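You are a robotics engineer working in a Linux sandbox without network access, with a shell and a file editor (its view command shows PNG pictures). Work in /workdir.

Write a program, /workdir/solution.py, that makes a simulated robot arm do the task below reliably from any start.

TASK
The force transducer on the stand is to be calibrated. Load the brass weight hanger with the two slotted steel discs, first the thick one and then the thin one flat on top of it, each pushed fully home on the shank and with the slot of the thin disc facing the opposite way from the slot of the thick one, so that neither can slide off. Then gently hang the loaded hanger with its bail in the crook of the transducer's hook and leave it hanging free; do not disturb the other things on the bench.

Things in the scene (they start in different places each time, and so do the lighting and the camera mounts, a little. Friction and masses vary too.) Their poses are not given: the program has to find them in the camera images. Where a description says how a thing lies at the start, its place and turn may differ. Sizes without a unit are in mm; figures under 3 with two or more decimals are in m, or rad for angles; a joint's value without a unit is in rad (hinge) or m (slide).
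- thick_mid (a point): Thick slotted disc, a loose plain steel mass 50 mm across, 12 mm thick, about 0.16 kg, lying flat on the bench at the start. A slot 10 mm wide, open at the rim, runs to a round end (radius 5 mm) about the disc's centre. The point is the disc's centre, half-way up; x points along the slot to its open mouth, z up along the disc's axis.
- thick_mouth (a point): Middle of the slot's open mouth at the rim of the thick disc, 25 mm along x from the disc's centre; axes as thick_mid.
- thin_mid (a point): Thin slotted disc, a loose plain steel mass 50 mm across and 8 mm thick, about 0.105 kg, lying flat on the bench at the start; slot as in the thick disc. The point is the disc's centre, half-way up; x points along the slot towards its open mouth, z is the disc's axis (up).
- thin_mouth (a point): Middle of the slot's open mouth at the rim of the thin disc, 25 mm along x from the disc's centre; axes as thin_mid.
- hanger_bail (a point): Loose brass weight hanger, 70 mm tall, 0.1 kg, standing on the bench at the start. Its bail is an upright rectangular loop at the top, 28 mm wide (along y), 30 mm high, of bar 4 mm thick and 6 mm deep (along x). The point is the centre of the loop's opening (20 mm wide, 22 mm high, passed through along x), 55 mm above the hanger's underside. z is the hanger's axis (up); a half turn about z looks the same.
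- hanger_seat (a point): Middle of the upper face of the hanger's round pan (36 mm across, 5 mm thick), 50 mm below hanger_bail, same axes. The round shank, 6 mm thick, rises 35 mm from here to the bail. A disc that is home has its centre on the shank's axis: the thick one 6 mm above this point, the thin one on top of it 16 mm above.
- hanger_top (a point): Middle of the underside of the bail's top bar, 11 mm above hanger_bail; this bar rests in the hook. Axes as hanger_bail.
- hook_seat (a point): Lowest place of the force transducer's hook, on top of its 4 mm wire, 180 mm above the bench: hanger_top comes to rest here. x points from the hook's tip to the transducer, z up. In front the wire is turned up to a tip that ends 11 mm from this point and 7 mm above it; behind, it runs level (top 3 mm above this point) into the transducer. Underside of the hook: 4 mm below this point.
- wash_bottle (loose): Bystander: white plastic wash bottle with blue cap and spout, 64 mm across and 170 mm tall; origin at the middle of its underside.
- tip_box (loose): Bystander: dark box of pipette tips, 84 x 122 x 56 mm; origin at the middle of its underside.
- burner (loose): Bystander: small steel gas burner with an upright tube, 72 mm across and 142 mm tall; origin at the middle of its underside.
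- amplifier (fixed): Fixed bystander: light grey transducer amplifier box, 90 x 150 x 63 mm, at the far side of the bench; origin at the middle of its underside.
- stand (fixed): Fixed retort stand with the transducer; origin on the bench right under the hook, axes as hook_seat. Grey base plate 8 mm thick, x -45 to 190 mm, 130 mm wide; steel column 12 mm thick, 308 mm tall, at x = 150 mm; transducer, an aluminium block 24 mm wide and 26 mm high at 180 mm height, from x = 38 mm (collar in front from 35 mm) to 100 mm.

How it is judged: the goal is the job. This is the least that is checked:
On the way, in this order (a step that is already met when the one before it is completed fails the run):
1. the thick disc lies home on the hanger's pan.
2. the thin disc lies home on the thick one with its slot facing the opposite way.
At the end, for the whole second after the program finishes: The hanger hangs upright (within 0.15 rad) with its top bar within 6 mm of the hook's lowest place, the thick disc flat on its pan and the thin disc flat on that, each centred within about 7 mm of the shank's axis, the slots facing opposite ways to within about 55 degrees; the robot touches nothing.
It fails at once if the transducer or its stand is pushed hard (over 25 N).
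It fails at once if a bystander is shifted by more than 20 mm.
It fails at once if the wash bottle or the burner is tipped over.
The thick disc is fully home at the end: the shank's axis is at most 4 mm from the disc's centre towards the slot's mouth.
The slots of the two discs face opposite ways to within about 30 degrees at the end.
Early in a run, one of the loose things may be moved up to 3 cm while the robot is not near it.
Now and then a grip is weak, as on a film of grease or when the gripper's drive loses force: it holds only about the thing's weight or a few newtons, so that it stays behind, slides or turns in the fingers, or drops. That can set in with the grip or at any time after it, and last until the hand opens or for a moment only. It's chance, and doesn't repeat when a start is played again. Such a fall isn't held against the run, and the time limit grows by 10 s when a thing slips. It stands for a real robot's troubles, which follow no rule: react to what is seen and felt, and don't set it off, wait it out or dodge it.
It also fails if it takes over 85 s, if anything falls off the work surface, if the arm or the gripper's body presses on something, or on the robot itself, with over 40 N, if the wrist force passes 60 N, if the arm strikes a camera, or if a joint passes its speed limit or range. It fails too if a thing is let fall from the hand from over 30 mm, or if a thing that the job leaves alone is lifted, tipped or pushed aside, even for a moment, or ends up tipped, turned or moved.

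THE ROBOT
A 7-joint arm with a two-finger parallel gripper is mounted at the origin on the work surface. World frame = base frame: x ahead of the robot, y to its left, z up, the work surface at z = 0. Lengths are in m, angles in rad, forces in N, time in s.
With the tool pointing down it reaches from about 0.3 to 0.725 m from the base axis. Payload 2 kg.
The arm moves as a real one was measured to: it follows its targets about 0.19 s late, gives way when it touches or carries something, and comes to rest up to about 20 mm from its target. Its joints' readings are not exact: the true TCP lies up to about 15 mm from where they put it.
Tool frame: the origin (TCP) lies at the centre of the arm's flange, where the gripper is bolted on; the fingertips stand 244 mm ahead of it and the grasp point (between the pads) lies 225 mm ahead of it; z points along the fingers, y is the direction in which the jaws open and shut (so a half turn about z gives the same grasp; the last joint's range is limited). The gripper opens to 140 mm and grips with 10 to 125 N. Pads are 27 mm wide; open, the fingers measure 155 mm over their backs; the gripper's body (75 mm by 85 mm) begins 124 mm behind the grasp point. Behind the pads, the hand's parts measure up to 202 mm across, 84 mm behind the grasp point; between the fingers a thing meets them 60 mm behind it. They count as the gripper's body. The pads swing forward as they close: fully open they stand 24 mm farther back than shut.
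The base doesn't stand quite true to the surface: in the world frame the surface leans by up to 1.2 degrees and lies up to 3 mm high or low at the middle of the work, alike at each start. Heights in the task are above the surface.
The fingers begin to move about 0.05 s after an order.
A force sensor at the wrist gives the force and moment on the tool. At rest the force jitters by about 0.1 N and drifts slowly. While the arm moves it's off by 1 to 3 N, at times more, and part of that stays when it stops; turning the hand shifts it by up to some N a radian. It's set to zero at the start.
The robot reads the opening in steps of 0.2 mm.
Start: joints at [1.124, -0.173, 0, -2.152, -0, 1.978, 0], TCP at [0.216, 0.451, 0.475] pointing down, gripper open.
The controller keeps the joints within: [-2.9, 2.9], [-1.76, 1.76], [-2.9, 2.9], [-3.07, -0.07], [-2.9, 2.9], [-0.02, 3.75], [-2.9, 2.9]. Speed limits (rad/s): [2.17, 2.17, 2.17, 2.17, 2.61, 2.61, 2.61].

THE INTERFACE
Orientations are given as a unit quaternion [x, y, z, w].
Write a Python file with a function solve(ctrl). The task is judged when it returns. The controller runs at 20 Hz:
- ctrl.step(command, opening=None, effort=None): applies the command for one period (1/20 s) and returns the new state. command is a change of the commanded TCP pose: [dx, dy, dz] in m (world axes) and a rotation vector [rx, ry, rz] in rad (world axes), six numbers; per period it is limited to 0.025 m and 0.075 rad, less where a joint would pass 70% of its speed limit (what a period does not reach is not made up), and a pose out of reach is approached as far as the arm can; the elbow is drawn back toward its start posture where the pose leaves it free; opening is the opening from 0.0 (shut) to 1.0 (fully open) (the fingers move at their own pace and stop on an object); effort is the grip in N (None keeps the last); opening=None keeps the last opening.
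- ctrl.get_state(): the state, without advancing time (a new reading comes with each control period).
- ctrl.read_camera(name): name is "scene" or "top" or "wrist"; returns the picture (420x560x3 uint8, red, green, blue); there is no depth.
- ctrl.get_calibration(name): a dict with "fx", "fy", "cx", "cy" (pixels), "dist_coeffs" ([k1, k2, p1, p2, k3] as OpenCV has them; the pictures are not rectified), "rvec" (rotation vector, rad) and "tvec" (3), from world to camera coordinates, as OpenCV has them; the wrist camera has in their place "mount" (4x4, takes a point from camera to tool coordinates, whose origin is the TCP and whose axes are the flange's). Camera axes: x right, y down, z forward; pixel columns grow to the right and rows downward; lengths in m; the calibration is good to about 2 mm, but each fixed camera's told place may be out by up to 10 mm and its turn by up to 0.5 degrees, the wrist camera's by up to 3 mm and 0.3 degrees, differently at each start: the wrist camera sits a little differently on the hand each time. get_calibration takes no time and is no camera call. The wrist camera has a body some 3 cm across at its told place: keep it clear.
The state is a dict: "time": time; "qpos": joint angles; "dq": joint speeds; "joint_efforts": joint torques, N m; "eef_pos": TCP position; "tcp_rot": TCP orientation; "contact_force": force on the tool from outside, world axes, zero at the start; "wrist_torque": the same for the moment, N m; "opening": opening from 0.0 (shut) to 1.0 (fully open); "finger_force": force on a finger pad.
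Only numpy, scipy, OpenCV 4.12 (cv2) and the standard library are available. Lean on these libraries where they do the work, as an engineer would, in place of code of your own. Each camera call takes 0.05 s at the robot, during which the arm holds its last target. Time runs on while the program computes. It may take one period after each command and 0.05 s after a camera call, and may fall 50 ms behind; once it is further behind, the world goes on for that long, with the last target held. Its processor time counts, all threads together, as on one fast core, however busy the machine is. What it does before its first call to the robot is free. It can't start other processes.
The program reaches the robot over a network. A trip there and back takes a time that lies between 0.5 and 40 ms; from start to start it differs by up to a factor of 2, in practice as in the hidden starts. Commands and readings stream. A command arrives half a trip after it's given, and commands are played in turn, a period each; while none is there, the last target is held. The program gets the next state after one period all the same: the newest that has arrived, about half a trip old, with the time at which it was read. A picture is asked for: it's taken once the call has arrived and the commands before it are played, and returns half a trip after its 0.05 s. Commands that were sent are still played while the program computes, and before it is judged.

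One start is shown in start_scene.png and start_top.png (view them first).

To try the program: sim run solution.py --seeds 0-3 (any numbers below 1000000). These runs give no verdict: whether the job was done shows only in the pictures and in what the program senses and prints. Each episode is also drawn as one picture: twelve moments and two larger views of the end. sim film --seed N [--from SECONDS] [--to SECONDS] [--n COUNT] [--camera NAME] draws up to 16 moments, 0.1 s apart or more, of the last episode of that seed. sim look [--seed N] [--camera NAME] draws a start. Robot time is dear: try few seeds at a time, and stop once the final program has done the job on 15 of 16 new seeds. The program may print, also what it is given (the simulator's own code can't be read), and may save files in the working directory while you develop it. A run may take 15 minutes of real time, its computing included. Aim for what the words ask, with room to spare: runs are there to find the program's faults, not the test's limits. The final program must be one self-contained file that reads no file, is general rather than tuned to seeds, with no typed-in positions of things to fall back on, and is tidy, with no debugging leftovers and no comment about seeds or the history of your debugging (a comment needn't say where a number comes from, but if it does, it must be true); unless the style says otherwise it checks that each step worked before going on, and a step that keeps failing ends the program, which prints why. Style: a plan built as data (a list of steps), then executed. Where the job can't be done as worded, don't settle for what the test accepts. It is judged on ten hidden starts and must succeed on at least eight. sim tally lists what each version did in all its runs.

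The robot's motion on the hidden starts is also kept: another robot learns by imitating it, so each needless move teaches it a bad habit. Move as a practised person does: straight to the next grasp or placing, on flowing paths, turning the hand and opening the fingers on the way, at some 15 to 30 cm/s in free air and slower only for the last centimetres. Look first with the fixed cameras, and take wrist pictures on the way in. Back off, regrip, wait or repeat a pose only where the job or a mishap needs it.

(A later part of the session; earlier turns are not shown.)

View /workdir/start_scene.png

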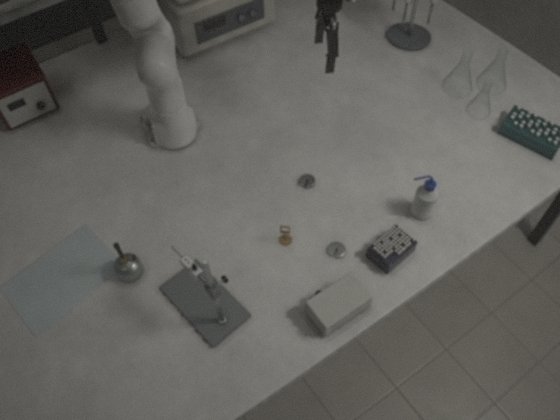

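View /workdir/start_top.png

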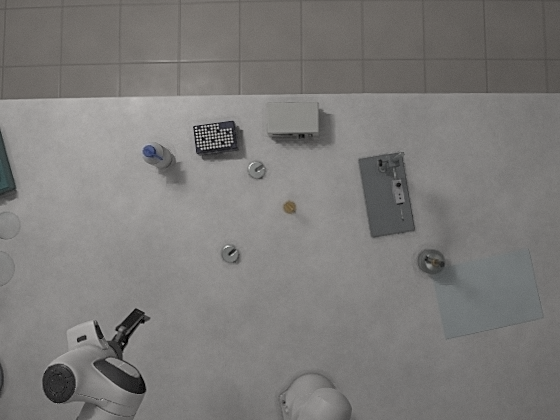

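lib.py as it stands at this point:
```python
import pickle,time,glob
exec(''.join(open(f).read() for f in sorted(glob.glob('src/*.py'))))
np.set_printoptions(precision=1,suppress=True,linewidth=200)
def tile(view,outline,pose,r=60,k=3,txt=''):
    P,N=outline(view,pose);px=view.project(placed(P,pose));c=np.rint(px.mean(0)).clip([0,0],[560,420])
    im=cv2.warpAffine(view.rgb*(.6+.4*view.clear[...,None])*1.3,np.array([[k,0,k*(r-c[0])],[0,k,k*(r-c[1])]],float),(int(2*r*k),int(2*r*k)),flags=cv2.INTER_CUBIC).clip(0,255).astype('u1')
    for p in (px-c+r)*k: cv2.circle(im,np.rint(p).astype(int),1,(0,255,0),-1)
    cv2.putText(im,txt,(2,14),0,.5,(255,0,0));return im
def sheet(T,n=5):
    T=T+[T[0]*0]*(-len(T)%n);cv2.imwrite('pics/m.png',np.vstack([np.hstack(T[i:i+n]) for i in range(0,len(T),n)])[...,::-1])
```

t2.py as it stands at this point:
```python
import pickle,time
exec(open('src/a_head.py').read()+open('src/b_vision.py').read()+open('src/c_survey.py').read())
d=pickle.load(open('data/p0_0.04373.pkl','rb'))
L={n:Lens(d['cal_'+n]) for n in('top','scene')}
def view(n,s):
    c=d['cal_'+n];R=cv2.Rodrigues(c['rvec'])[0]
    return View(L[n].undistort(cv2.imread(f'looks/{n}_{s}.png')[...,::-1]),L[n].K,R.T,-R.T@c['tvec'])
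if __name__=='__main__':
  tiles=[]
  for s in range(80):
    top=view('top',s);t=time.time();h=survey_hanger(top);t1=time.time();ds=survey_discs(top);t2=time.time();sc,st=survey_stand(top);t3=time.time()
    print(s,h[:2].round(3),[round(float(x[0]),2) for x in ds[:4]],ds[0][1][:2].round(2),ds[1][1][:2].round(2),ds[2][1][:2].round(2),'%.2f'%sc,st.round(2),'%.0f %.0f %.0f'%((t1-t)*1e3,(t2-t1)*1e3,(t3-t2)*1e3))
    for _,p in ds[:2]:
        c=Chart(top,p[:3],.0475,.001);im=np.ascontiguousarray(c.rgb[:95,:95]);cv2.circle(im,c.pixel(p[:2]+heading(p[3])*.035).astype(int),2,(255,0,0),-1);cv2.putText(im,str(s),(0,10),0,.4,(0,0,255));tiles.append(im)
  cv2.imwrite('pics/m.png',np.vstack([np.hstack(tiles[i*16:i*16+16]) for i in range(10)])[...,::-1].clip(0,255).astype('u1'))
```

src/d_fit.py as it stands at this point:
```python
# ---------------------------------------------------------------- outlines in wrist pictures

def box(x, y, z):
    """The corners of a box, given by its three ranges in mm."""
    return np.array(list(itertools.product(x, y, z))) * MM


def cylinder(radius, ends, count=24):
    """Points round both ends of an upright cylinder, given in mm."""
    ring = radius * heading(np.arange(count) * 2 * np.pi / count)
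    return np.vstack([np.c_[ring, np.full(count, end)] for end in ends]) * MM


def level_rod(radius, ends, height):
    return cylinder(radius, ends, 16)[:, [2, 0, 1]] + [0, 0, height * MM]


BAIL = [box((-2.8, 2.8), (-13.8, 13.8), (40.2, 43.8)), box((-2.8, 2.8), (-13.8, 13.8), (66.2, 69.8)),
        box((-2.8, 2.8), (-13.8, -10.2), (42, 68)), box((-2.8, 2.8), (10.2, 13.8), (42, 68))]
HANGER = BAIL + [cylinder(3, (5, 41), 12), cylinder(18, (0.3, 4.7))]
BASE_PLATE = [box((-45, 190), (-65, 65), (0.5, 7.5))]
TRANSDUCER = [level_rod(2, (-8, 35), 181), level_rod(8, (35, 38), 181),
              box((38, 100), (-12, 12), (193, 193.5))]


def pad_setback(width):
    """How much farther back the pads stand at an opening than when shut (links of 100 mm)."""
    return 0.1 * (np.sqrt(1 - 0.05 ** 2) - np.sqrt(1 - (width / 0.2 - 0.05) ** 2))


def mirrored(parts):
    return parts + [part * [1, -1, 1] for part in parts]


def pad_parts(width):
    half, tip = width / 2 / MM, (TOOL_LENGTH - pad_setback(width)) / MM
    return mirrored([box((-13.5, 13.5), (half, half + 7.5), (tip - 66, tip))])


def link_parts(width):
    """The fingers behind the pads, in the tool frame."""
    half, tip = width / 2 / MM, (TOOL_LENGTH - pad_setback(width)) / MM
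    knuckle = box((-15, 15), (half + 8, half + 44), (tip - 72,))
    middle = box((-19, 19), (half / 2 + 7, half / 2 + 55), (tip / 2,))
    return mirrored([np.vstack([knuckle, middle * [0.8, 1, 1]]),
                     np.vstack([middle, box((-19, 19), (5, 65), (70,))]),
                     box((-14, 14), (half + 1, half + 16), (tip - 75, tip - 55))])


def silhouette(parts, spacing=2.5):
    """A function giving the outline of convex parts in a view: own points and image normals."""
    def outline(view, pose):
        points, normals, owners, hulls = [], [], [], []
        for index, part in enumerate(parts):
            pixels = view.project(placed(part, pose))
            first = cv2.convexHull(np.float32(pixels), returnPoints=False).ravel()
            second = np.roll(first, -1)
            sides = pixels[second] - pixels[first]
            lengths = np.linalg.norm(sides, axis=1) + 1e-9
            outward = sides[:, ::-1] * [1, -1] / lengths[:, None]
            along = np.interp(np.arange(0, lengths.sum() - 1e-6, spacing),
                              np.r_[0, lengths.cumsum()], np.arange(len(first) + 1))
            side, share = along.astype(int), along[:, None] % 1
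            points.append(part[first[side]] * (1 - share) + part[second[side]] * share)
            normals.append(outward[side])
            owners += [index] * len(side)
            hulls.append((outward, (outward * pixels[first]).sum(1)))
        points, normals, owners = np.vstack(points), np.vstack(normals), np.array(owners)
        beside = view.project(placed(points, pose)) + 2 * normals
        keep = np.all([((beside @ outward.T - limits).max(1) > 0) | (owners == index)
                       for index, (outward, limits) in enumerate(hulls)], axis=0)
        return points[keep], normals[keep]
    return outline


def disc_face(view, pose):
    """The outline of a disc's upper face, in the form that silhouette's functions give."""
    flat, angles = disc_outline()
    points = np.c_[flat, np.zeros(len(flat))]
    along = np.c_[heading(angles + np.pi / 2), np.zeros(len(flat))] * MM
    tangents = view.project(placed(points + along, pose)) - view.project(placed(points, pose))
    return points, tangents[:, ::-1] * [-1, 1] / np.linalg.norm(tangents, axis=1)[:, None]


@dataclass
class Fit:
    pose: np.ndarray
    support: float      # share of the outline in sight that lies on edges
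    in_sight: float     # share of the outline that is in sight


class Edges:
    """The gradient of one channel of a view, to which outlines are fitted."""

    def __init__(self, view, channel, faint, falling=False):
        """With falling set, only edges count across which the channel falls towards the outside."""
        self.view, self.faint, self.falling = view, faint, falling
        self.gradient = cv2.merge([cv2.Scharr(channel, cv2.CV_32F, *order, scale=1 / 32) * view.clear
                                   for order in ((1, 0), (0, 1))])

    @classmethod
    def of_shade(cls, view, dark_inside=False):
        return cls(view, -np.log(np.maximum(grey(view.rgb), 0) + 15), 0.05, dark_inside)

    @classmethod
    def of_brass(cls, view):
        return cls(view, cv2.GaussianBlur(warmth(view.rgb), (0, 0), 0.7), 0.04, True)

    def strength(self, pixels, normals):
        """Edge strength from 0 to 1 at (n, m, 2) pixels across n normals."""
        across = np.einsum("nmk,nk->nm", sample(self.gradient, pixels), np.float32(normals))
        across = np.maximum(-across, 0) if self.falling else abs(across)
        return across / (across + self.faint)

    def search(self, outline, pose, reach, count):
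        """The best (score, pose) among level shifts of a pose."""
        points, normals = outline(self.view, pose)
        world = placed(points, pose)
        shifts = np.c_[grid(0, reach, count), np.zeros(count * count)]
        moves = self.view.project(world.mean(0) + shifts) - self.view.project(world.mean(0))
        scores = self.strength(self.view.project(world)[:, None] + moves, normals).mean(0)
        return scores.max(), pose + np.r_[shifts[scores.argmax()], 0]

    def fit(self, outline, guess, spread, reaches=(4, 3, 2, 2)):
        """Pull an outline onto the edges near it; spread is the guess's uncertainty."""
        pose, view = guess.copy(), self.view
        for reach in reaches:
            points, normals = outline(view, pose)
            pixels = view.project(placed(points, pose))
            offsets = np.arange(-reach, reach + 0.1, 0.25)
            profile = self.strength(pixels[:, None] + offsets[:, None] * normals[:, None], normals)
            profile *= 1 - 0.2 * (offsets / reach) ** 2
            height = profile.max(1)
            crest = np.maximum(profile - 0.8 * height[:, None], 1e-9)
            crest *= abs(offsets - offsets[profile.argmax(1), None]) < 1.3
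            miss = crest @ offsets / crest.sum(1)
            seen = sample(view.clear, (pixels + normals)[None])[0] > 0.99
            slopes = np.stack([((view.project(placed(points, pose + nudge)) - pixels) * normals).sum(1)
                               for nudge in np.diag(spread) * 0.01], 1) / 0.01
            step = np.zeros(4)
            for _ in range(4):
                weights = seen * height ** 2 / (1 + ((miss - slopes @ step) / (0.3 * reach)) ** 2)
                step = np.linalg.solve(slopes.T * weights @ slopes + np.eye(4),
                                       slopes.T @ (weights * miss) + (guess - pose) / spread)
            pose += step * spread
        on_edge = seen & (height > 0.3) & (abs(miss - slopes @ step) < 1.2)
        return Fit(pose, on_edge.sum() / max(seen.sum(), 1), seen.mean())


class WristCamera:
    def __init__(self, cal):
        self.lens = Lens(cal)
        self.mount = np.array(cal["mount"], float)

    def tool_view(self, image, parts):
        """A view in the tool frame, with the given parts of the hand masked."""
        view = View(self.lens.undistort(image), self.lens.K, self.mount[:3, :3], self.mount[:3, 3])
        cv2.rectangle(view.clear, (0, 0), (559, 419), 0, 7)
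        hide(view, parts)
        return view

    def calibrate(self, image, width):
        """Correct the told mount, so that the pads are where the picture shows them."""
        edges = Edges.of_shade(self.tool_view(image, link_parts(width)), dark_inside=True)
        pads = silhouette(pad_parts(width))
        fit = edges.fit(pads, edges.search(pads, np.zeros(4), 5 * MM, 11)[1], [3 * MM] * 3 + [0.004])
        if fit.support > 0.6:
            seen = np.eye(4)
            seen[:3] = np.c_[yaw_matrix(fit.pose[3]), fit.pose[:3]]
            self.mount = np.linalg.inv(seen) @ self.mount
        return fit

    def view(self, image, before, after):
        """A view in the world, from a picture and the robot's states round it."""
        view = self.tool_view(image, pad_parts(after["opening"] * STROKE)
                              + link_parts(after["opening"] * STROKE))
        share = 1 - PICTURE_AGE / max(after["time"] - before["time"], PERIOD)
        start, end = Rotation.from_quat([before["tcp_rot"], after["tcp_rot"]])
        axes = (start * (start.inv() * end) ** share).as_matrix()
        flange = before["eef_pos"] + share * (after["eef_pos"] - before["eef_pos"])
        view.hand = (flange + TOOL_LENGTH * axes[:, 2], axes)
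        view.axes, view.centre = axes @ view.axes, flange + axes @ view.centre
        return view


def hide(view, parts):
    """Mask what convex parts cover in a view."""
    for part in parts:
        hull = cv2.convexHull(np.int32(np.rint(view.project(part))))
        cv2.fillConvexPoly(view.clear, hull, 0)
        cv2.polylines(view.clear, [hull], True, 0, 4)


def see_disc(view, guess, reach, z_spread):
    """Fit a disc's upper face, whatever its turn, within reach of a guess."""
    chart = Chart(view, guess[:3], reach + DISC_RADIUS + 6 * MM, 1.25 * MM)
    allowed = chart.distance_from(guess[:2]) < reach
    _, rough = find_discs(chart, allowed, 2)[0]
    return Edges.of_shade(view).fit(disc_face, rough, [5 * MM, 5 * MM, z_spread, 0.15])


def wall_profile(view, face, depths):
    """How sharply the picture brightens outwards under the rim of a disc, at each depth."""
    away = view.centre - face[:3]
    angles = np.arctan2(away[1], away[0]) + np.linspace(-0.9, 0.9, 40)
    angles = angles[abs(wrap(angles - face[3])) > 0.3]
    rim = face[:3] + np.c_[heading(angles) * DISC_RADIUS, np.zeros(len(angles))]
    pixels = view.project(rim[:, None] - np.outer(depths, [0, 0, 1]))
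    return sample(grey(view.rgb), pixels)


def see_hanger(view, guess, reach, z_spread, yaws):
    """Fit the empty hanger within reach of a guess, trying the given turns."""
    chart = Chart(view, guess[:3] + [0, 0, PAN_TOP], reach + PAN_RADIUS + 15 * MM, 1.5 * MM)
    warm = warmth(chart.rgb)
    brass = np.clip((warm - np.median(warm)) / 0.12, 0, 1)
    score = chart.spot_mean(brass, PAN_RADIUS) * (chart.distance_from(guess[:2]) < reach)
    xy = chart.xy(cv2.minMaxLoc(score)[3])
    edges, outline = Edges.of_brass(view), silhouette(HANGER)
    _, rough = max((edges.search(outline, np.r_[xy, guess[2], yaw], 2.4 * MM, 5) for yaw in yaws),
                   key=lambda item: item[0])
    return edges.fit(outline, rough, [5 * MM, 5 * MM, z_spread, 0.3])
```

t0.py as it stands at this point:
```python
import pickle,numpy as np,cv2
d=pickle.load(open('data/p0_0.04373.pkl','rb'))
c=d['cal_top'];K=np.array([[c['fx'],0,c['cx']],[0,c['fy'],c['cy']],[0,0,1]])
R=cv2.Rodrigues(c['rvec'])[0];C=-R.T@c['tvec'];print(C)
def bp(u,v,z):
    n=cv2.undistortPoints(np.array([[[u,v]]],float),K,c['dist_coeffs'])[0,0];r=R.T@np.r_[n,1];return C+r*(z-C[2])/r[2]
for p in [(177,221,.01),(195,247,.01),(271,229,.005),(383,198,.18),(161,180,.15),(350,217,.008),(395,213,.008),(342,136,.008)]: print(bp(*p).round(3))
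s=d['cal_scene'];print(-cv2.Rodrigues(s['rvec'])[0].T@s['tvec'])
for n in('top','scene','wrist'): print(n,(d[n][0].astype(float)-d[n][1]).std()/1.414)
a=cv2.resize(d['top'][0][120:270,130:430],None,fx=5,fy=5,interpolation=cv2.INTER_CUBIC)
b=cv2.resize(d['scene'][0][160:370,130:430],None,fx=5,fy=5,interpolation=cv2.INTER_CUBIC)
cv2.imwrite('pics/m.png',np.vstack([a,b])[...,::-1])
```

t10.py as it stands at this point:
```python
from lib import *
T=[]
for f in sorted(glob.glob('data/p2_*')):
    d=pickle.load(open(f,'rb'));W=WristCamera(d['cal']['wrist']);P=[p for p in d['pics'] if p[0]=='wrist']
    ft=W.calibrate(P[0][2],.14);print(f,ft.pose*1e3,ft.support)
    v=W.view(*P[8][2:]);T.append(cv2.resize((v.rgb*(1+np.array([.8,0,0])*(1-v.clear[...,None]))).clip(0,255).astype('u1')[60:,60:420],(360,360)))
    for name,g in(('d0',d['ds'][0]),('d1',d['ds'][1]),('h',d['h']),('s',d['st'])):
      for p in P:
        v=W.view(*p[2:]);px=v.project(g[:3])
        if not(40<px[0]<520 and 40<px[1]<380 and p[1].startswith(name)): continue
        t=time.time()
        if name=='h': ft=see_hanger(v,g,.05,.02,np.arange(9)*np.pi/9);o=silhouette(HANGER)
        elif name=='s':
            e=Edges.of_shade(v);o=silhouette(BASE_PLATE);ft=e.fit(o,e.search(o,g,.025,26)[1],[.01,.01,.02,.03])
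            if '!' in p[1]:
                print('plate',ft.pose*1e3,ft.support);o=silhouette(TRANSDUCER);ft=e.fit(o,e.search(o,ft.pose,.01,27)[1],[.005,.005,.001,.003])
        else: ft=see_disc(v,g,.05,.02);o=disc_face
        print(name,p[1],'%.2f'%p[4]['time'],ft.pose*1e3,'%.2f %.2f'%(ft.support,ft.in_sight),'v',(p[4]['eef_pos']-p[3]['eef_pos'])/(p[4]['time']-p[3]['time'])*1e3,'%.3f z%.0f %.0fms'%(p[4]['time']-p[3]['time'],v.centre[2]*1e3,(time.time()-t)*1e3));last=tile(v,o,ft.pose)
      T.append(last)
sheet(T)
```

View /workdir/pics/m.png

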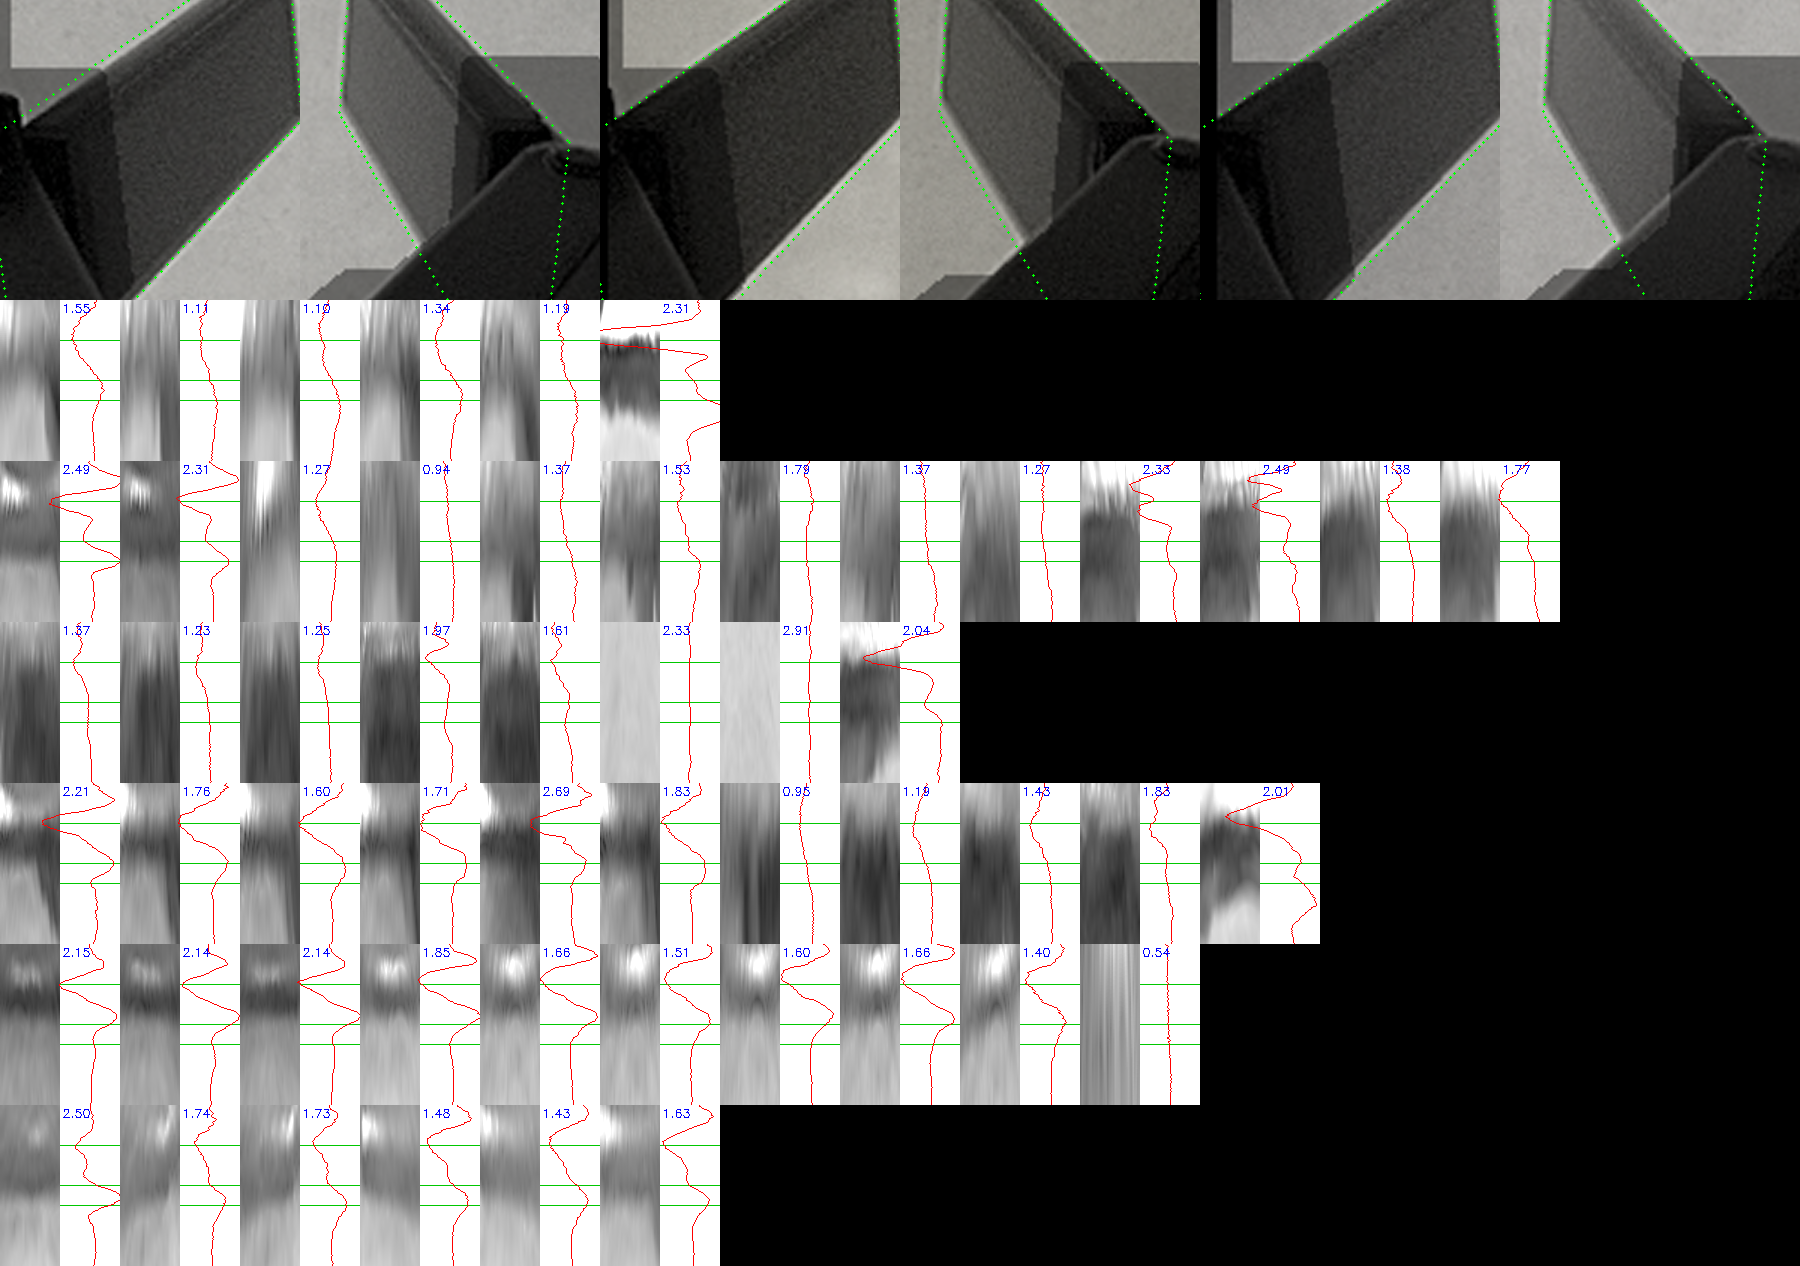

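```bash
cd /workdir; (for s in $(seq 80 259); do for c in top scene; do f=$(sim look --seed $s --camera $c | awk '{print $2}'); mv $f looks/${c}_$s.png; done; done; for s in $(seq 0 39); do f=$(sim look --seed $s --camera wrist | awk '{print $2}'); mv $f looks/wrist_$s.png; done) > /dev/null 2>&1
python3 - <<'E'
p='/workdir/src/d_fit.py';s=open(p).read()
a=s.index("def see_disc");b=s.index("def see_hanger")
s=s[:a]+'''def slot_direction(view, face):
    """The turn near a disc's own along which all lines in and beside its slot run."""
    yaws = face[3] + np.radians(np.arange(-14, 14.1, 0.5))
    along, across = np.linspace(3, 21, 19) * MM, np.linspace(-8, 8, 41) * MM
    xy = (face[:2] + heading(yaws)[:, None, None] * along[:, None]
          + heading(yaws + np.pi / 2)[:, None, None] * across[:, None, None])
    pixels = view.project(np.insert(xy, 2, face[2], axis=-1)).reshape(len(yaws), -1, 2)
    shade, clear = (sample(image, pixels).reshape(xy.shape[:3]) for image in (grey(view.rgb), view.clear))
    steps = np.diff(np.log(np.maximum(shade, 0) + 15), axis=1) * (clear[:, 1:] * clear[:, :-1])
    return yaws[(steps.mean(2) ** 2).sum(1).argmax()]


def see_disc(view, guess, reach, z_spread):
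    """Fit a disc's upper face, whatever its turn, within reach of a guess."""
    chart = Chart(view, guess[:3], reach + DISC_RADIUS + 6 * MM, 1.25 * MM)
    _, rough = find_discs(chart, chart.distance_from(guess[:2]) < reach, 1 + (reach > DISC_RADIUS))[0]
    rough[3] = slot_direction(view, rough)
    edges = Edges.of_shade(view)
    _, rough = edges.search(disc_face, rough, 2.4 * MM, 13)
    return edges.fit(disc_face, rough, [5 * MM, 5 * MM, z_spread, 0.003], (3, 2, 2))


'''+s[b:]
s=s.replace("flat, angles = disc_outline()","flat, angles = disc_outline(0.3 * MM)")
open(p,'w').write(s)
E
cat > t12.py <<'E'
from lib import *
d=pickle.load(open('data/p0_0.04373.pkl','rb'));W=WristCamera(d['cal_wrist'])
Es=[Edges.of_shade(W.tool_view(cv2.imread(f'looks/wrist_{s}.png')[...,::-1],link_parts(.14)),True) for s in range(40)]
for hx in (12.5,13,13.5):
  for hb in (11,12,13):
   for th in (6.5,7.5):
    o=silhouette(mirrored([np.vstack([box((-hx,hx),(70,72),(154,220)),box((-hb,hb),(70+th,),(154,220))])]))
    F=[e.fit(o,e.search(o,np.zeros(4),.005,11)[1],[.003]*3+[.004]) for e in Es];P=np.array([f.pose for f in F])*1e3
    print(hx,hb,th,'%.3f %.2f'%(np.mean([f.support for f in F]),min(f.support for f in F)),P.mean(0),P.std(0))
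T=[]
for f in sorted(glob.glob('data/p2_*')):
    d=pickle.load(open(f,'rb'));W=WristCamera(d['cal']['wrist']);P=[p for p in d['pics'] if p[0]=='wrist']
    for p in P[-3:]:
        v=W.view(*p[2:]);e=Edges.of_shade(v);o=silhouette(BASE_PLATE);ft=e.fit(o,e.search(o,d['st'],.025,26)[1],[.01,.01,.02,.03])
        def oo(v,p): a,b=o(v,p);k=a[:,0]<0;return a[k],b[k]
        T.append(tile(v,oo,ft.pose,90,3.3)[100:500])
sheet(T,3)
E
python3 t10.py | grep '^d[01]' | cut -c1-60; python3 t12.py
```

View /workdir/pics/m.png

```text
d0 d0 2.11 [ 599.1  401.1   13.8 5934.1] 1.00 0.08 v [241.6 
d0 d0 2.50 [ 602.3  352.8   19.5 2792.5] 1.00 0.22 v [226.3 
d0 d0 2.89 [ 609.   356.    16.4 3464.3] 0.99 1.00 v [150.7 
d0 d0! 3.29 [ 609.2  356.5   15.  3455.5] 0.99 1.00 v [47.1 
d0 d0 3.69 [ 607.6  356.2   14.7 3464.3] 0.96 1.00 v [-33.3 
d0 d0! 4.63 [ 608.5  356.4   15.4 3464.2] 1.00 1.00 v [-35.8
d1 d1 5.62 [ 484.1  209.    17.5 3953.2] 0.90 1.00 v [-171.8
d1 d1 6.02 [ 484.3  207.8   19.5 3935.7] 0.96 1.00 v [-171.4
d1 d1! 6.22 [ 486.4  209.8   18.  3952.9] 1.00 1.00 v [-92.6
d1 d1 6.61 [ 486.5  210.2   17.5 3961.5] 1.00 1.00 v [ 18.3 
d1 d1! 7.80 [ 486.9  210.4   12.  3953.2] 0.92 1.00 v [-12.8
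d0 d0 2.01 [544.7 276.6  20.2 741.8] 0.98 0.82 v [ 213.7 -11
d0 d0 2.39 [549.3 275.2  10.2 689.4] 1.00 0.47 v [189.7 -90.
d0 d0 2.77 [547.5 275.9  10.  759.1] 0.99 1.00 v [104.2 -47.
d0 d0! 2.96 [546.  276.4  11.4 741.8] 0.97 1.00 v [ 46.1 -21
d0 d0 3.33 [546.  276.2   9.8 741.7] 0.99 1.00 v [-33.5  47.
d0 d0! 4.52 [545.3 276.7  12.1 759.1] 0.97 1.00 v [  2.4 -17
d1 d1 5.10 [ 528.3  174.6   17.2 4014.4] 0.99 1.00 v [  -1.1
d1 d1 5.47 [ 529.5  174.3   11.9 4014.3] 1.00 1.00 v [ -28.8
d1 d1! 5.71 [ 530.   174.6    8.5 4031.7] 1.00 1.00 v [-31.2
d1 d1 6.09 [ 530.1  175.4    7.7 4023. ] 1.00 1.00 v [ -32.6
d1 d1! 7.28 [ 528.9  176.     9.4 4023.1] 1.00 1.00 v [ -7.5
d0 d0 0.85 [ 406.8  348.1   22.7 5890.6] 0.97 1.00 v [ 33.7 
d0 d0 1.23 [ 406.5  347.8   23.  5881.8] 0.92 1.00 v [ 79.3 
d0 d0 1.60 [ 409.   346.1   11.5 5628.7] 0.64 0.62 v [106.2 
d0 d0 1.98 [ 405.5  347.9   24.6 5899. ] 0.95 0.53 v [111.9 
d0 d0 2.35 [ 407.3  348.5   21.4 5890.5] 0.99 1.00 v [ 97.7 
d0 d0 2.73 [ 407.7  348.6   20.7 5890.2] 0.99 1.00 v [ 69.5 
d0 d0! 3.10 [ 408.8  347.5   15.5 5890.5] 0.99 1.00 v [ 25.8
d0 d0 3.48 [ 408.8  347.2   13.7 5890.5] 0.96 1.00 v [ -8.6 
d0 d0! 4.41 [ 408.2  347.6   14.  5890.6] 1.00 1.00 v [-32.3
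d1 d1 5.76 [ 596.3  186.7   17.8 2539.2] 0.96 1.00 v [ 220.5
d1 d1! 6.14 [ 595.2  186.    13.9 2522. ] 0.99 1.00 v [104.2
d1 d1 6.53 [ 593.7  187.2   13.9 2504.7] 1.00 0.96 v [-28.7 
d1 d1! 7.71 [ 593.3  189.6   19.3 2504.5] 0.89 0.78 v [ -5.9
12.5 11 6.5 0.859 0.69 [ 0.7  0.3 -2.7 -3.7] [1.4 1.2 1.2 2.5]
12.5 11 7.5 0.932 0.79 [ 0.6  0.3 -2.7 -3. ] [1.4 1.2 1.2 3.1]
12.5 12 6.5 0.957 0.81 [ 0.6  0.3 -2.8 -2.7] [1.5 1.2 1.2 2.4]
12.5 12 7.5 0.994 0.98 [ 1.   0.3 -2.6 -0.7] [1.4 1.2 1.3 2.3]
12.5 13 6.5 0.997 0.99 [ 1.1  0.3 -2.7 -1.1] [1.4 1.2 1.3 2.3]
12.5 13 7.5 0.985 0.95 [ 1.5  0.3 -2.6  0.4] [1.3 1.2 1.3 1.9]
13 11 6.5 0.842 0.73 [ 0.2  0.3 -2.8 -3.6] [1.5 1.2 1.3 2.7]
13 11 7.5 0.965 0.81 [ 0.4  0.3 -2.8 -2.2] [1.4 1.2 1.3 2.7]
13 12 6.5 0.992 0.96 [ 0.4  0.3 -2.9 -2.1] [1.4 1.2 1.2 2.3]
13 12 7.5 0.996 0.98 [ 0.8  0.3 -2.8  0.6] [1.4 1.2 1.3 2.2]
13 13 6.5 0.996 0.98 [ 0.9  0.3 -2.9  0.1] [1.4 1.2 1.3 2.2]
13 13 7.5 0.957 0.84 [ 1.3  0.4 -2.7  1.9] [1.3 1.2 1.3 1.7]
13.5 11 6.5 0.919 0.77 [-0.3  0.3 -2.8 -3.8] [1.5 1.2 1.2 2.3]
13.5 11 7.5 0.961 0.95 [ 0.1  0.3 -2.8 -0.6] [1.4 1.2 1.3 2.3]
13.5 12 6.5 0.958 0.94 [ 0.1  0.3 -2.9 -1. ] [1.4 1.2 1.3 2.3]
13.5 12 7.5 0.991 0.96 [ 0.7  0.3 -2.8  2. ] [1.4 1.2 1.3 2. ]
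13.5 13 6.5 0.992 0.95 [ 0.8  0.3 -2.9  1.5] [1.3 1.2 1.3 2.1]
13.5 13 7.5 0.790 0.62 [ 1.5  0.5 -2.5  3.7] [1.3 1.2 1.2 2.1]
```

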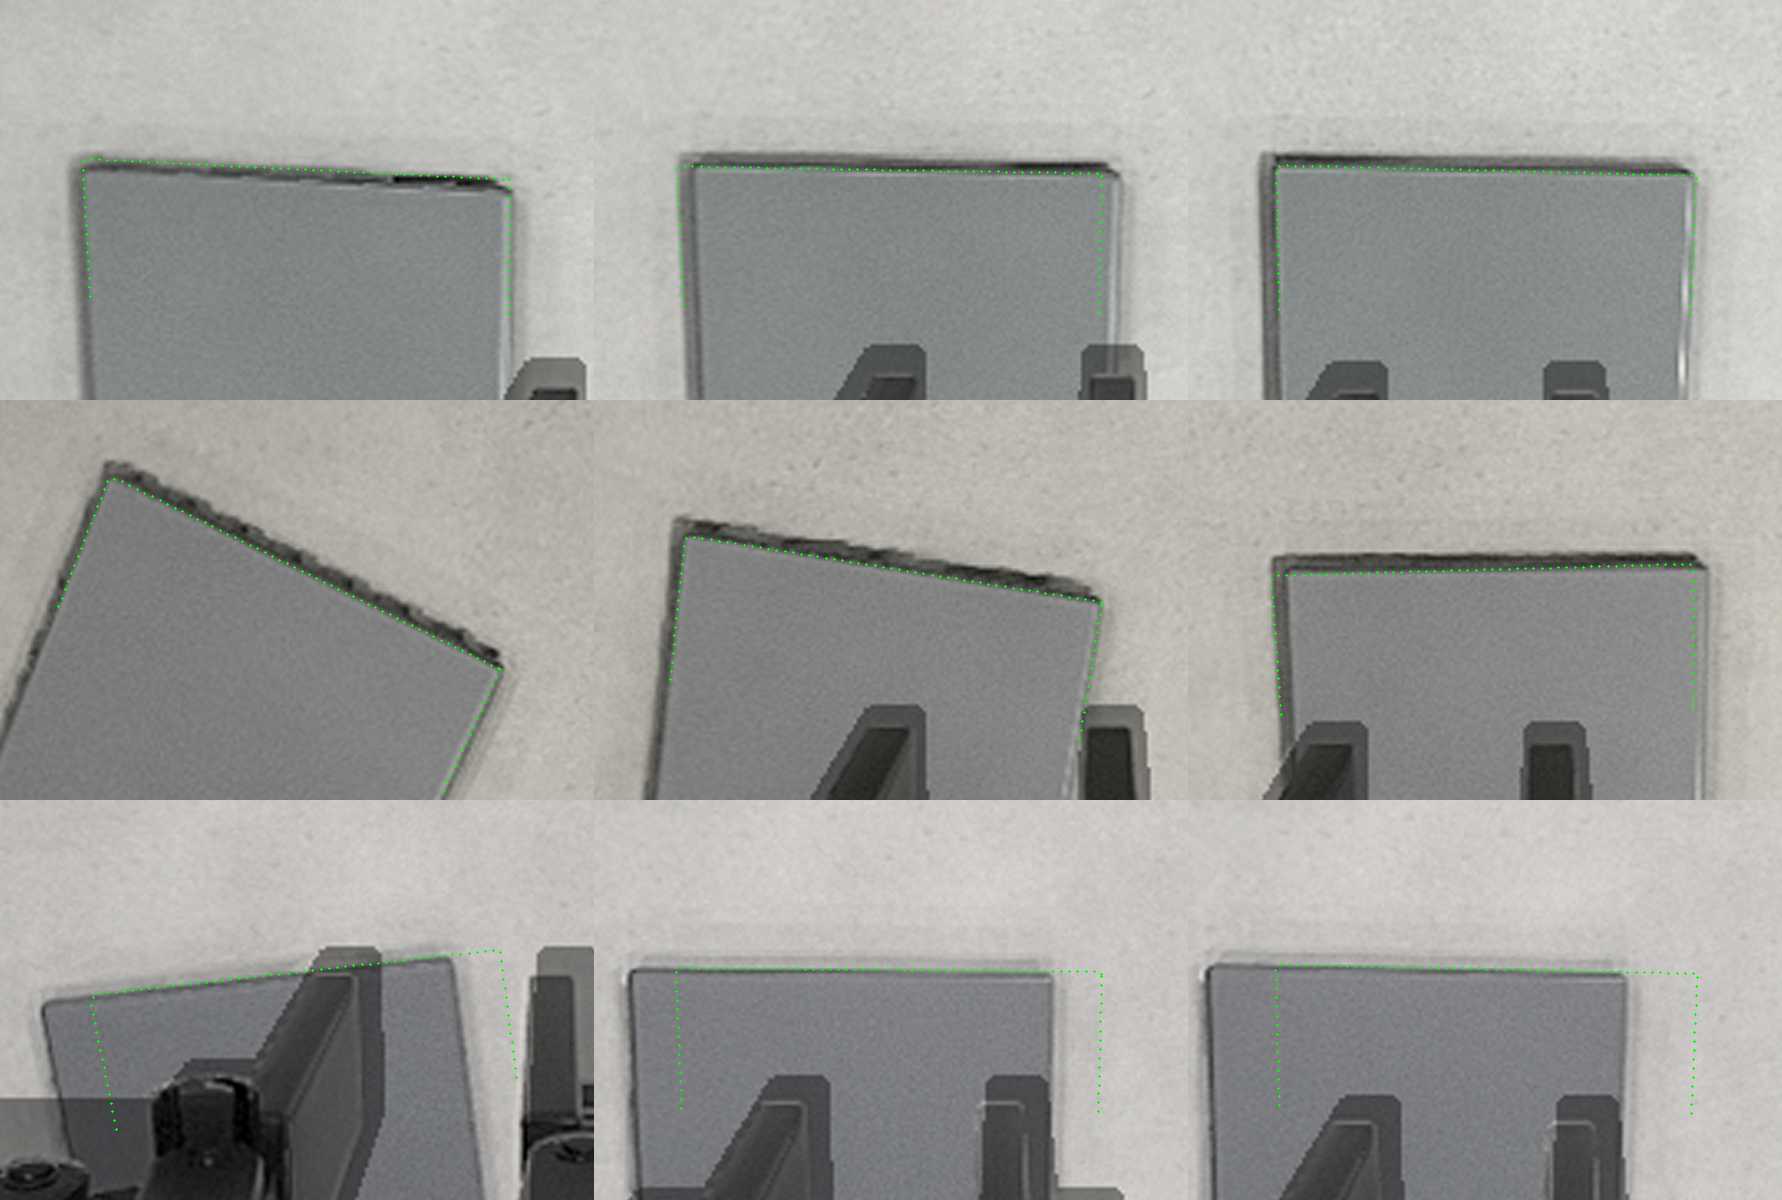

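```bash
cd /workdir; python3 - <<'E'
p='/workdir/src/d_fit.py';s=open(p).read()
s=s.replace("flat, angles = disc_outline(0.3 * MM)","flat, angles = disc_outline(0.1 * MM)")
s=s.replace("BASE_PLATE = [box((-45, 190), (-65, 65), (0.5, 7.5))]","BASE_PLATE = [box((-44.5, 189.5), (-64.5, 64.5), (8,))]")
s=s.replace("box((38, 100), (-12, 12), (193, 193.5))]","box((38, 100), (-12, 12), (194,))]")
s=s.replace('''def pad_parts(width):''','''OPEN_PADS = mirrored([np.vstack([box((-13.3, 13.3), (70, 72), (154, 217.2)),
                                 box((-11.6, 11.6), (77.5,), (154, 217.2))])])


def pad_parts(width):''')
s=s.replace("def calibrate(self, image, width):","def calibrate(self, image):").replace("so that the pads are","so that the open pads are").replace("self.tool_view(image, link_parts(width)), dark","self.tool_view(image, link_parts(STROKE)), dark").replace("silhouette(pad_parts(width))","silhouette(OPEN_PADS)")
s=s.replace('''reaches=(4, 3, 2, 2)):
        """Pull an outline onto the edges near it; spread is the guess's uncertainty."""''','''reaches=(4, 3, 2, 2), plain=False):
        """Pull an outline onto the edges near it; spread is the guess's uncertainty.

        For a plain face the first edge from the inside is taken, and not the strongest.
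        """''')
s=s.replace('''            profile *= 1 - 0.2 *''','''            if plain:
                profile[:, 5:] *= 1 - np.maximum.accumulate(profile[:, :-5], axis=1)
            profile *= 1 - 0.2 *''')
s+='''def see_plate(view, guess, reach):
    """Fit the stand's base plate, which is darker and bluer than the bench."""
    tone = cv2.GaussianBlur(-np.log(np.maximum(grey(view.rgb), 0) + 15) - 5 * warmth(view.rgb), (0, 0), 2)
    outline = silhouette(BASE_PLATE, 4)
    _, rough = Edges(view, tone, 0.05, True).search(outline, guess, reach, 29)
    return Edges.of_shade(view).fit(outline, rough, [10 * MM, 10 * MM, 20 * MM, 0.03], (6, 5, 4), True)


def see_transducer(view, guess, reach):
    """Fit the hook's wire, the collar and the block, keeping the stand's height and turn."""
    edges, outline = Edges.of_shade(view), silhouette(TRANSDUCER, 2)
    _, rough = edges.search(outline, guess, reach, int(reach / (0.35 * MM)))
    return edges.fit(outline, rough, [5 * MM, 5 * MM, 0.1 * MM, 0.002], (2, 2))


'''
open(p,'w').write(s)
p='/workdir/t10.py';s=open(p).read()
s=s.replace("P[0][2],.14","P[0][2]").replace("ft=e.fit(o,e.search(o,g,.025,26)[1],[.01,.01,.02,.03])","ft=see_plate(v,g,.035)").replace("ft=e.fit(o,e.search(o,ft.pose,.01,27)[1],[.005,.005,.001,.003])","ft=see_transducer(v,ft.pose,.012)")
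open(p,'w').write(s)
E
python3 t10.py | grep -v '^d[01]'
cat > t13.py <<'E'
from lib import *
from t2 import view
def polar(v,p,rad):
    a=np.radians(np.arange(0,360,5));xy=p[:2]+rad[:,None,None]*heading(a)
    return sample(np.log(grey(v.rgb).clip(1)),v.project(np.insert(xy,2,p[2],-1)))
out=[]
for s in range(260):
    top=view('top',s);sce=view('scene',s);h=survey_hanger(top);ds=survey_discs(top);sh=survey_hanger(sce)-h;o=[]
    sc,st=survey_stand(top)
    if ds[1][0]-ds[2][0]<.06 or min(ds[0][1][1],ds[1][1][1])<0 or sc<.6 or abs(st[3])>.6 or np.linalg.norm(sh)>.09: print(s,[(round(float(a),2),b[:2]*1e3) for a,b in ds[:3]],'%.2f'%sc,st*1e3,sh*1e3)
    for _,p in ds[:2]:
        c=Chart(sce,(p+sh)[:3],.07,.002);q=find_discs(c,c.distance_from((p+sh)[:2])<.03,1)[0][1]
        d=sce.centre-q[:3];k2=int(round(np.degrees(np.arctan2(d[1],d[0]))/5));r=np.arange(50)*MM
        o.append((p,polar(top,p,r),np.roll(polar(sce,q,r),-k2,1)))
    out.append(o)
pickle.dump(out,open('data/polar.pkl','wb'))
E
python3 t13.py
cat > t14.py <<'E'
from lib import *
np.set_printoptions(precision=2)
out=pickle.load(open('data/polar.pkl','rb'));a=np.radians(np.arange(0,360,5));r=np.arange(50)[:,None]
def flat(P):
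    B=np.stack([r*0+a*0+1,r*np.cos(a),r*np.sin(a)],-1);A=B[42:].reshape(-1,3);y=P[42:].ravel();w=abs(y-np.median(y))<.2
    return P-B@np.linalg.lstsq(A[w],y[w])[0]
def ft(p,P,Q):
    P=flat(P);Q=flat(Q);k=int(round(np.degrees(p[3])/5))%72;face=np.median(P[10:20]);fq=np.median(Q[8:18])
    G=abs(np.diff(ndimage.gaussian_filter(Q,(1,2),mode=('nearest','wrap')),axis=0))
    Qs=ndimage.gaussian_filter(Q,(1,2),mode=('nearest','wrap'))
    ext=np.clip(np.maximum.accumulate(abs(Qs[:44])[::-1],0)/.08-.5,0,1).sum(0)
    ax=np.r_[-6:7,30:43];sd=ax+18
    return ([-P[:5].min(),-P[:5].mean(),-P[5:20,k].mean(),-P[24:28].mean(),-P[28:33].mean(),-P[33:40].mean(),-np.median(P[24:28].min(0)),-face],
     [ext[ax].mean(),ext[sd].mean(),-Q[33:42].mean(),-Q[20:36][:,np.r_[-8:9]].min(0).mean(),-fq,-Q[:7].min()])
F=[[ft(*d) for d in o] for o in out];X=np.array([np.subtract(f[0][0],f[1][0]) for f in F]);Y=np.array([np.subtract(f[0][1],f[1][1]) for f in F])
sc=np.median(abs(np.c_[X,Y]),0);Z=(np.c_[X,Y]/sc).clip(-4,4);print(sc);print(np.corrcoef(np.vstack([Z,-Z]).T))
X,Y=Z[:,:8],Z[:,8:]
w=lambda A:np.linalg.inv(np.linalg.cholesky(A.T@A/len(A)+.05*np.eye(A.shape[1]))).T
U,S,V=np.linalg.svd((X@w(X)).T@(Y@w(Y))/len(X));print(S)
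for i in range(2):
    u=w(X)@U[:,i];v=w(Y)@V[i];print(u,v,(np.sign(X@u)==np.sign(Y@v)).mean(),np.histogram(abs(X@u+Y@v),np.arange(0,4,.25))[0],np.histogram(abs(X@u),np.arange(0,2.1,.2))[0])
u=w(X)@U[:,0];v=w(Y)@V[0];L=np.sign(X@u+Y@v)*np.sign(u[:6].sum())
for _ in range(5): c=np.linalg.lstsq(Z,L)[0];L=np.sign(Z@c)
print(c,np.histogram(abs(Z@c),np.arange(0,2.1,.2))[0],(np.sign(Z)==L[:,None]).mean(0),(Z@c)[:4]);np.savez('data/cue.npz',Z=Z,L=L,sc=sc)
E
python3 t14.py
```

```text
data/p2_0.02951.pkl [ 2.3 -0.4  0.7  3.4] 1.0
h h 8.79 [ 589.6   74.9    0.7 2445. ] 1.00 0.50 v [ 109.3 -239.7  -27.8] 0.100 z356 16ms
h h 9.19 [ 588.3   78.1    0.4 2428.6] 0.95 1.00 v [ 113.6 -114.2  -36. ] 0.100 z339 15ms
h h! 10.13 [ 585.2   78.5    5.1 2459.5] 0.97 1.00 v [ -0.5 -39.9  19.7] 0.092 z336 14ms
s s 11.42 [ 688.4 -206.6    9.1  297. ] 1.00 0.32 v [  89.6 -222.7  -63.1] 0.092 z460 14ms
s s 11.82 [ 691.4 -211.1   -6.   285.7] 0.84 0.53 v [  90.6 -251.6   -8.3] 0.100 z443 13ms
s s 12.22 [ 689.1 -206.7   -3.2  295.4] 0.70 0.53 v [  64.9 -164.7   19.4] 0.100 z443 12ms
plate [ 687.9 -204.    -7.3  295.1] 0.75
s s! 13.36 [ 693.9 -197.9   -7.3  295. ] 0.96 0.79 v [-35.5 -16.6  -4.2] 0.092 z449 21ms
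data/p2_0.04616.pkl [ 0.   0.2 -1.2 -0.1] 1.0
h h 7.85 [ 525.6  103.8    5.2 2780.8] 0.94 1.00 v [-18.6 -82.7 186.8] 0.075 z307 15ms
h h! 9.08 [ 525.9  103.     7.  2764.1] 0.96 1.00 v [  8.  -11.6   8.3] 0.083 z332 15ms
s s 9.97 [ 552.9 -120.7    2.2    6.1] 0.95 0.47 v [ -25.8 -148.1  157.6] 0.083 z448 13ms
s s 10.34 [ 555.9 -120.6   -3.9   22.4] 0.78 0.76 v [  -8.3 -279.6  -48.9] 0.075 z458 11ms
s s 10.72 [ 555.8 -121.4   -3.5    5.6] 0.86 0.74 v [ -11.3 -221.2  -29.8] 0.083 z447 12ms
plate [ 554.8 -117.7    2.4   17.6] 0.7931034482758621
s s! 11.86 [ 556.3 -113.9    2.4   17.9] 0.99 0.45 v [ -8.4 -37.9   1.2] 0.083 z443 23ms
data/p2_0.07068.pkl [ 1.4  2.3 -0.3 -1.3] 0.9872611464968153
h h 8.29 [ 473.2  112.3    3.8 2472.8] 0.86 0.53 v [-59.3 -55.7 187.2] 0.083 z313 17ms
h h 8.68 [ 473.4  111.4    0.8 1978.7] 1.00 1.00 v [-206.6 -166.6  -17.2] 0.083 z352 14ms
h h! 9.86 [ 478.4  114.4    2.8 1982.9] 0.99 1.00 v [ 51.1 -13.4  -4.3] 0.083 z334 15ms
s s 11.51 [ 617.  -155.4    2.3  -41.6] 0.53 0.21 v [ 158.1 -221.5   -0.3] 0.083 z444 10ms
s s 11.89 [ 670.4 -156.1    0.6  -36.9] 0.86 0.36 v [ 126.7 -185.7    2.8] 0.083 z440 10ms
s s 12.27 [ 668.8 -154.5   -3.2  -50.8] 0.62 0.51 v [ 61.6 -90.7   8.6] 0.075 z441 10ms
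plate [ 668.4 -154.2   -1.   -54.5] 0.725
s s! 13.24 [ 671.9 -150.6   -1.   -54.4] 1.00 0.64 v [-31.  -10.9  -5.6] 0.075 z448 20ms
15 [(0.46, array([576., 166.])), (0.39, array([427.4, 160. ])), (0.14, array([ 479.2, -370.6]))] 0.39 [ 605.7 -349.4    0.   -69.8] [-24.  15.   0.   0.]
20 [(0.48, array([544., 138.])), (0.29, array([678.8, 122. ])), (0.25, array([ 421.4, -357.4]))] 1.11 [ 530.6 -204.8    0.    45.4] [-36. -15.   0.   0.]
25 [(0.43, array([664. , 212.6])), (0.3, array([404. , 181.4])), (0.25, array([ 453.2, -343.4]))] 1.23 [ 663.4 -297.9    0.  -160.6] [-24.  15.   0.   0.]
43 [(0.46, array([587.2, 178.8])), (0.22, array([440., 190.])), (0.18, array([ 668.8, -206. ]))] 1.32 [ 496.1 -204.5    0.   -41.9] [0. 0. 0. 0.]
65 [(0.4, array([406.8, 298.6])), (0.26, array([516., 312.])), (0.23, array([ 415.2, -302. ]))] 1.05 [ 604.3 -132.8    0.    87.3] [-48.  36.   0.   0.]
68 [(0.55, array([622.6, 222. ])), (0.45, array([445.4, 228. ])), (0.18, array([216., 474.]))] 0.58 [ 527.7 -262.4    0.  -216.4] [-3. 24.  0.  0.]
84 [(0.5, array([641.4, 330.8])), (0.3, array([487.2, 222. ])), (0.26, array([ 441.2, -354. ]))] 1.37 [ 568.  -174.3    0.    17.5] [-15. -12.   0.   0.]
121 [(0.47, array([584., 324.])), (0.23, array([560., 166.])), (0.17, array([472., -58.]))] 1.22 [ 502.2 -100.1    0.    69.8] [12.  9.  0.  0.]
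[0.35 0.26 0.21 0.04 0.05 0.02 0.03 0.06 1.84 1.23 0.02 0.06 0.08 0.15]
[[ 1.    0.81  0.71  0.41  0.45  0.42  0.27 -0.24  0.43  0.34  0.38  0.32  0.12  0.17]
 [ 0.81  1.    0.6   0.44  0.53  0.44  0.29 -0.24  0.38  0.3   0.33  0.29  0.1   0.16]
 [ 0.71  0.6   1.    0.52  0.54  0.51  0.37 -0.06  0.51  0.38  0.55  0.49  0.02  0.22]
 [ 0.41  0.44  0.52  1.    0.6   0.53  0.83  0.08  0.56  0.39  0.59  0.47  0.07  0.24]
 [ 0.45  0.53  0.54  0.6   1.    0.86  0.33 -0.25  0.57  0.46  0.63  0.47  0.06  0.24]
 [ 0.42  0.44  0.51  0.53  0.86  1.    0.33 -0.11  0.6   0.55  0.7   0.5   0.04  0.19]
 [ 0.27  0.29  0.37  0.83  0.33  0.33  1.    0.23  0.39  0.29  0.43  0.37  0.02  0.21]
 [-0.24 -0.24 -0.06  0.08 -0.25 -0.11  0.23  1.    0.08  0.04  0.01  0.13 -0.08  0.07]
 [ 0.43  0.38  0.51  0.56  0.57  0.6   0.39  0.08  1.    0.35  0.7   0.65 -0.01  0.26]
 [ 0.34  0.3   0.38  0.39  0.46  0.55  0.29  0.04  0.35  1.    0.42  0.28  0.1   0.18]
 [ 0.38  0.33  0.55  0.59  0.63  0.7   0.43  0.01  0.7   0.42  1.    0.68 -0.2   0.14]
 [ 0.32  0.29  0.49  0.47  0.47  0.5   0.37  0.13  0.65  0.28  0.68  1.   -0.15  0.36]
 [ 0.12  0.1   0.02  0.07  0.06  0.04  0.02 -0.08 -0.01  0.1  -0.2  -0.15  1.    0.04]
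 [ 0.17  0.16  0.22  0.24  0.24  0.19  0.21  0.07  0.26  0.18  0.14  0.36  0.04  1.  ]]
[0.83 0.24 0.22 0.19 0.09 0.04]
[-0.11  0.11 -0.13 -0.22 -0.08 -0.42  0.01 -0.08] [-0.19 -0.19 -0.4  -0.05 -0.08 -0.05] 0.9192307692307692 [ 5  8 18 22 30 34 27 23 31 17 15 12  7  6  1] [22 30 28 44 43 32 27 10 13  6]
[-0.14 -0.2  -0.12  0.12 -0.56  0.75  0.01 -0.54] [-0.42  0.01  0.85 -0.47  0.12 -0.19] 0.5769230769230769 [40 29 31 28 30 22 11 20 17  8  6  6  0  3  3] [49 39 40 26 28 30 10 12  7  8]
[ 0.04 -0.05  0.01  0.14  0.02  0.22 -0.07 -0.03  0.17  0.06  0.25 -0.04  0.    0.06] [10 13 42 63 55 41 15 16  3  1] [0.75 0.7  0.77 0.81 0.88 0.93 0.69 0.45 0.91 0.77 0.94 0.78 0.53 0.68] [ 1.1  -1.49 -0.56  1.41]
```

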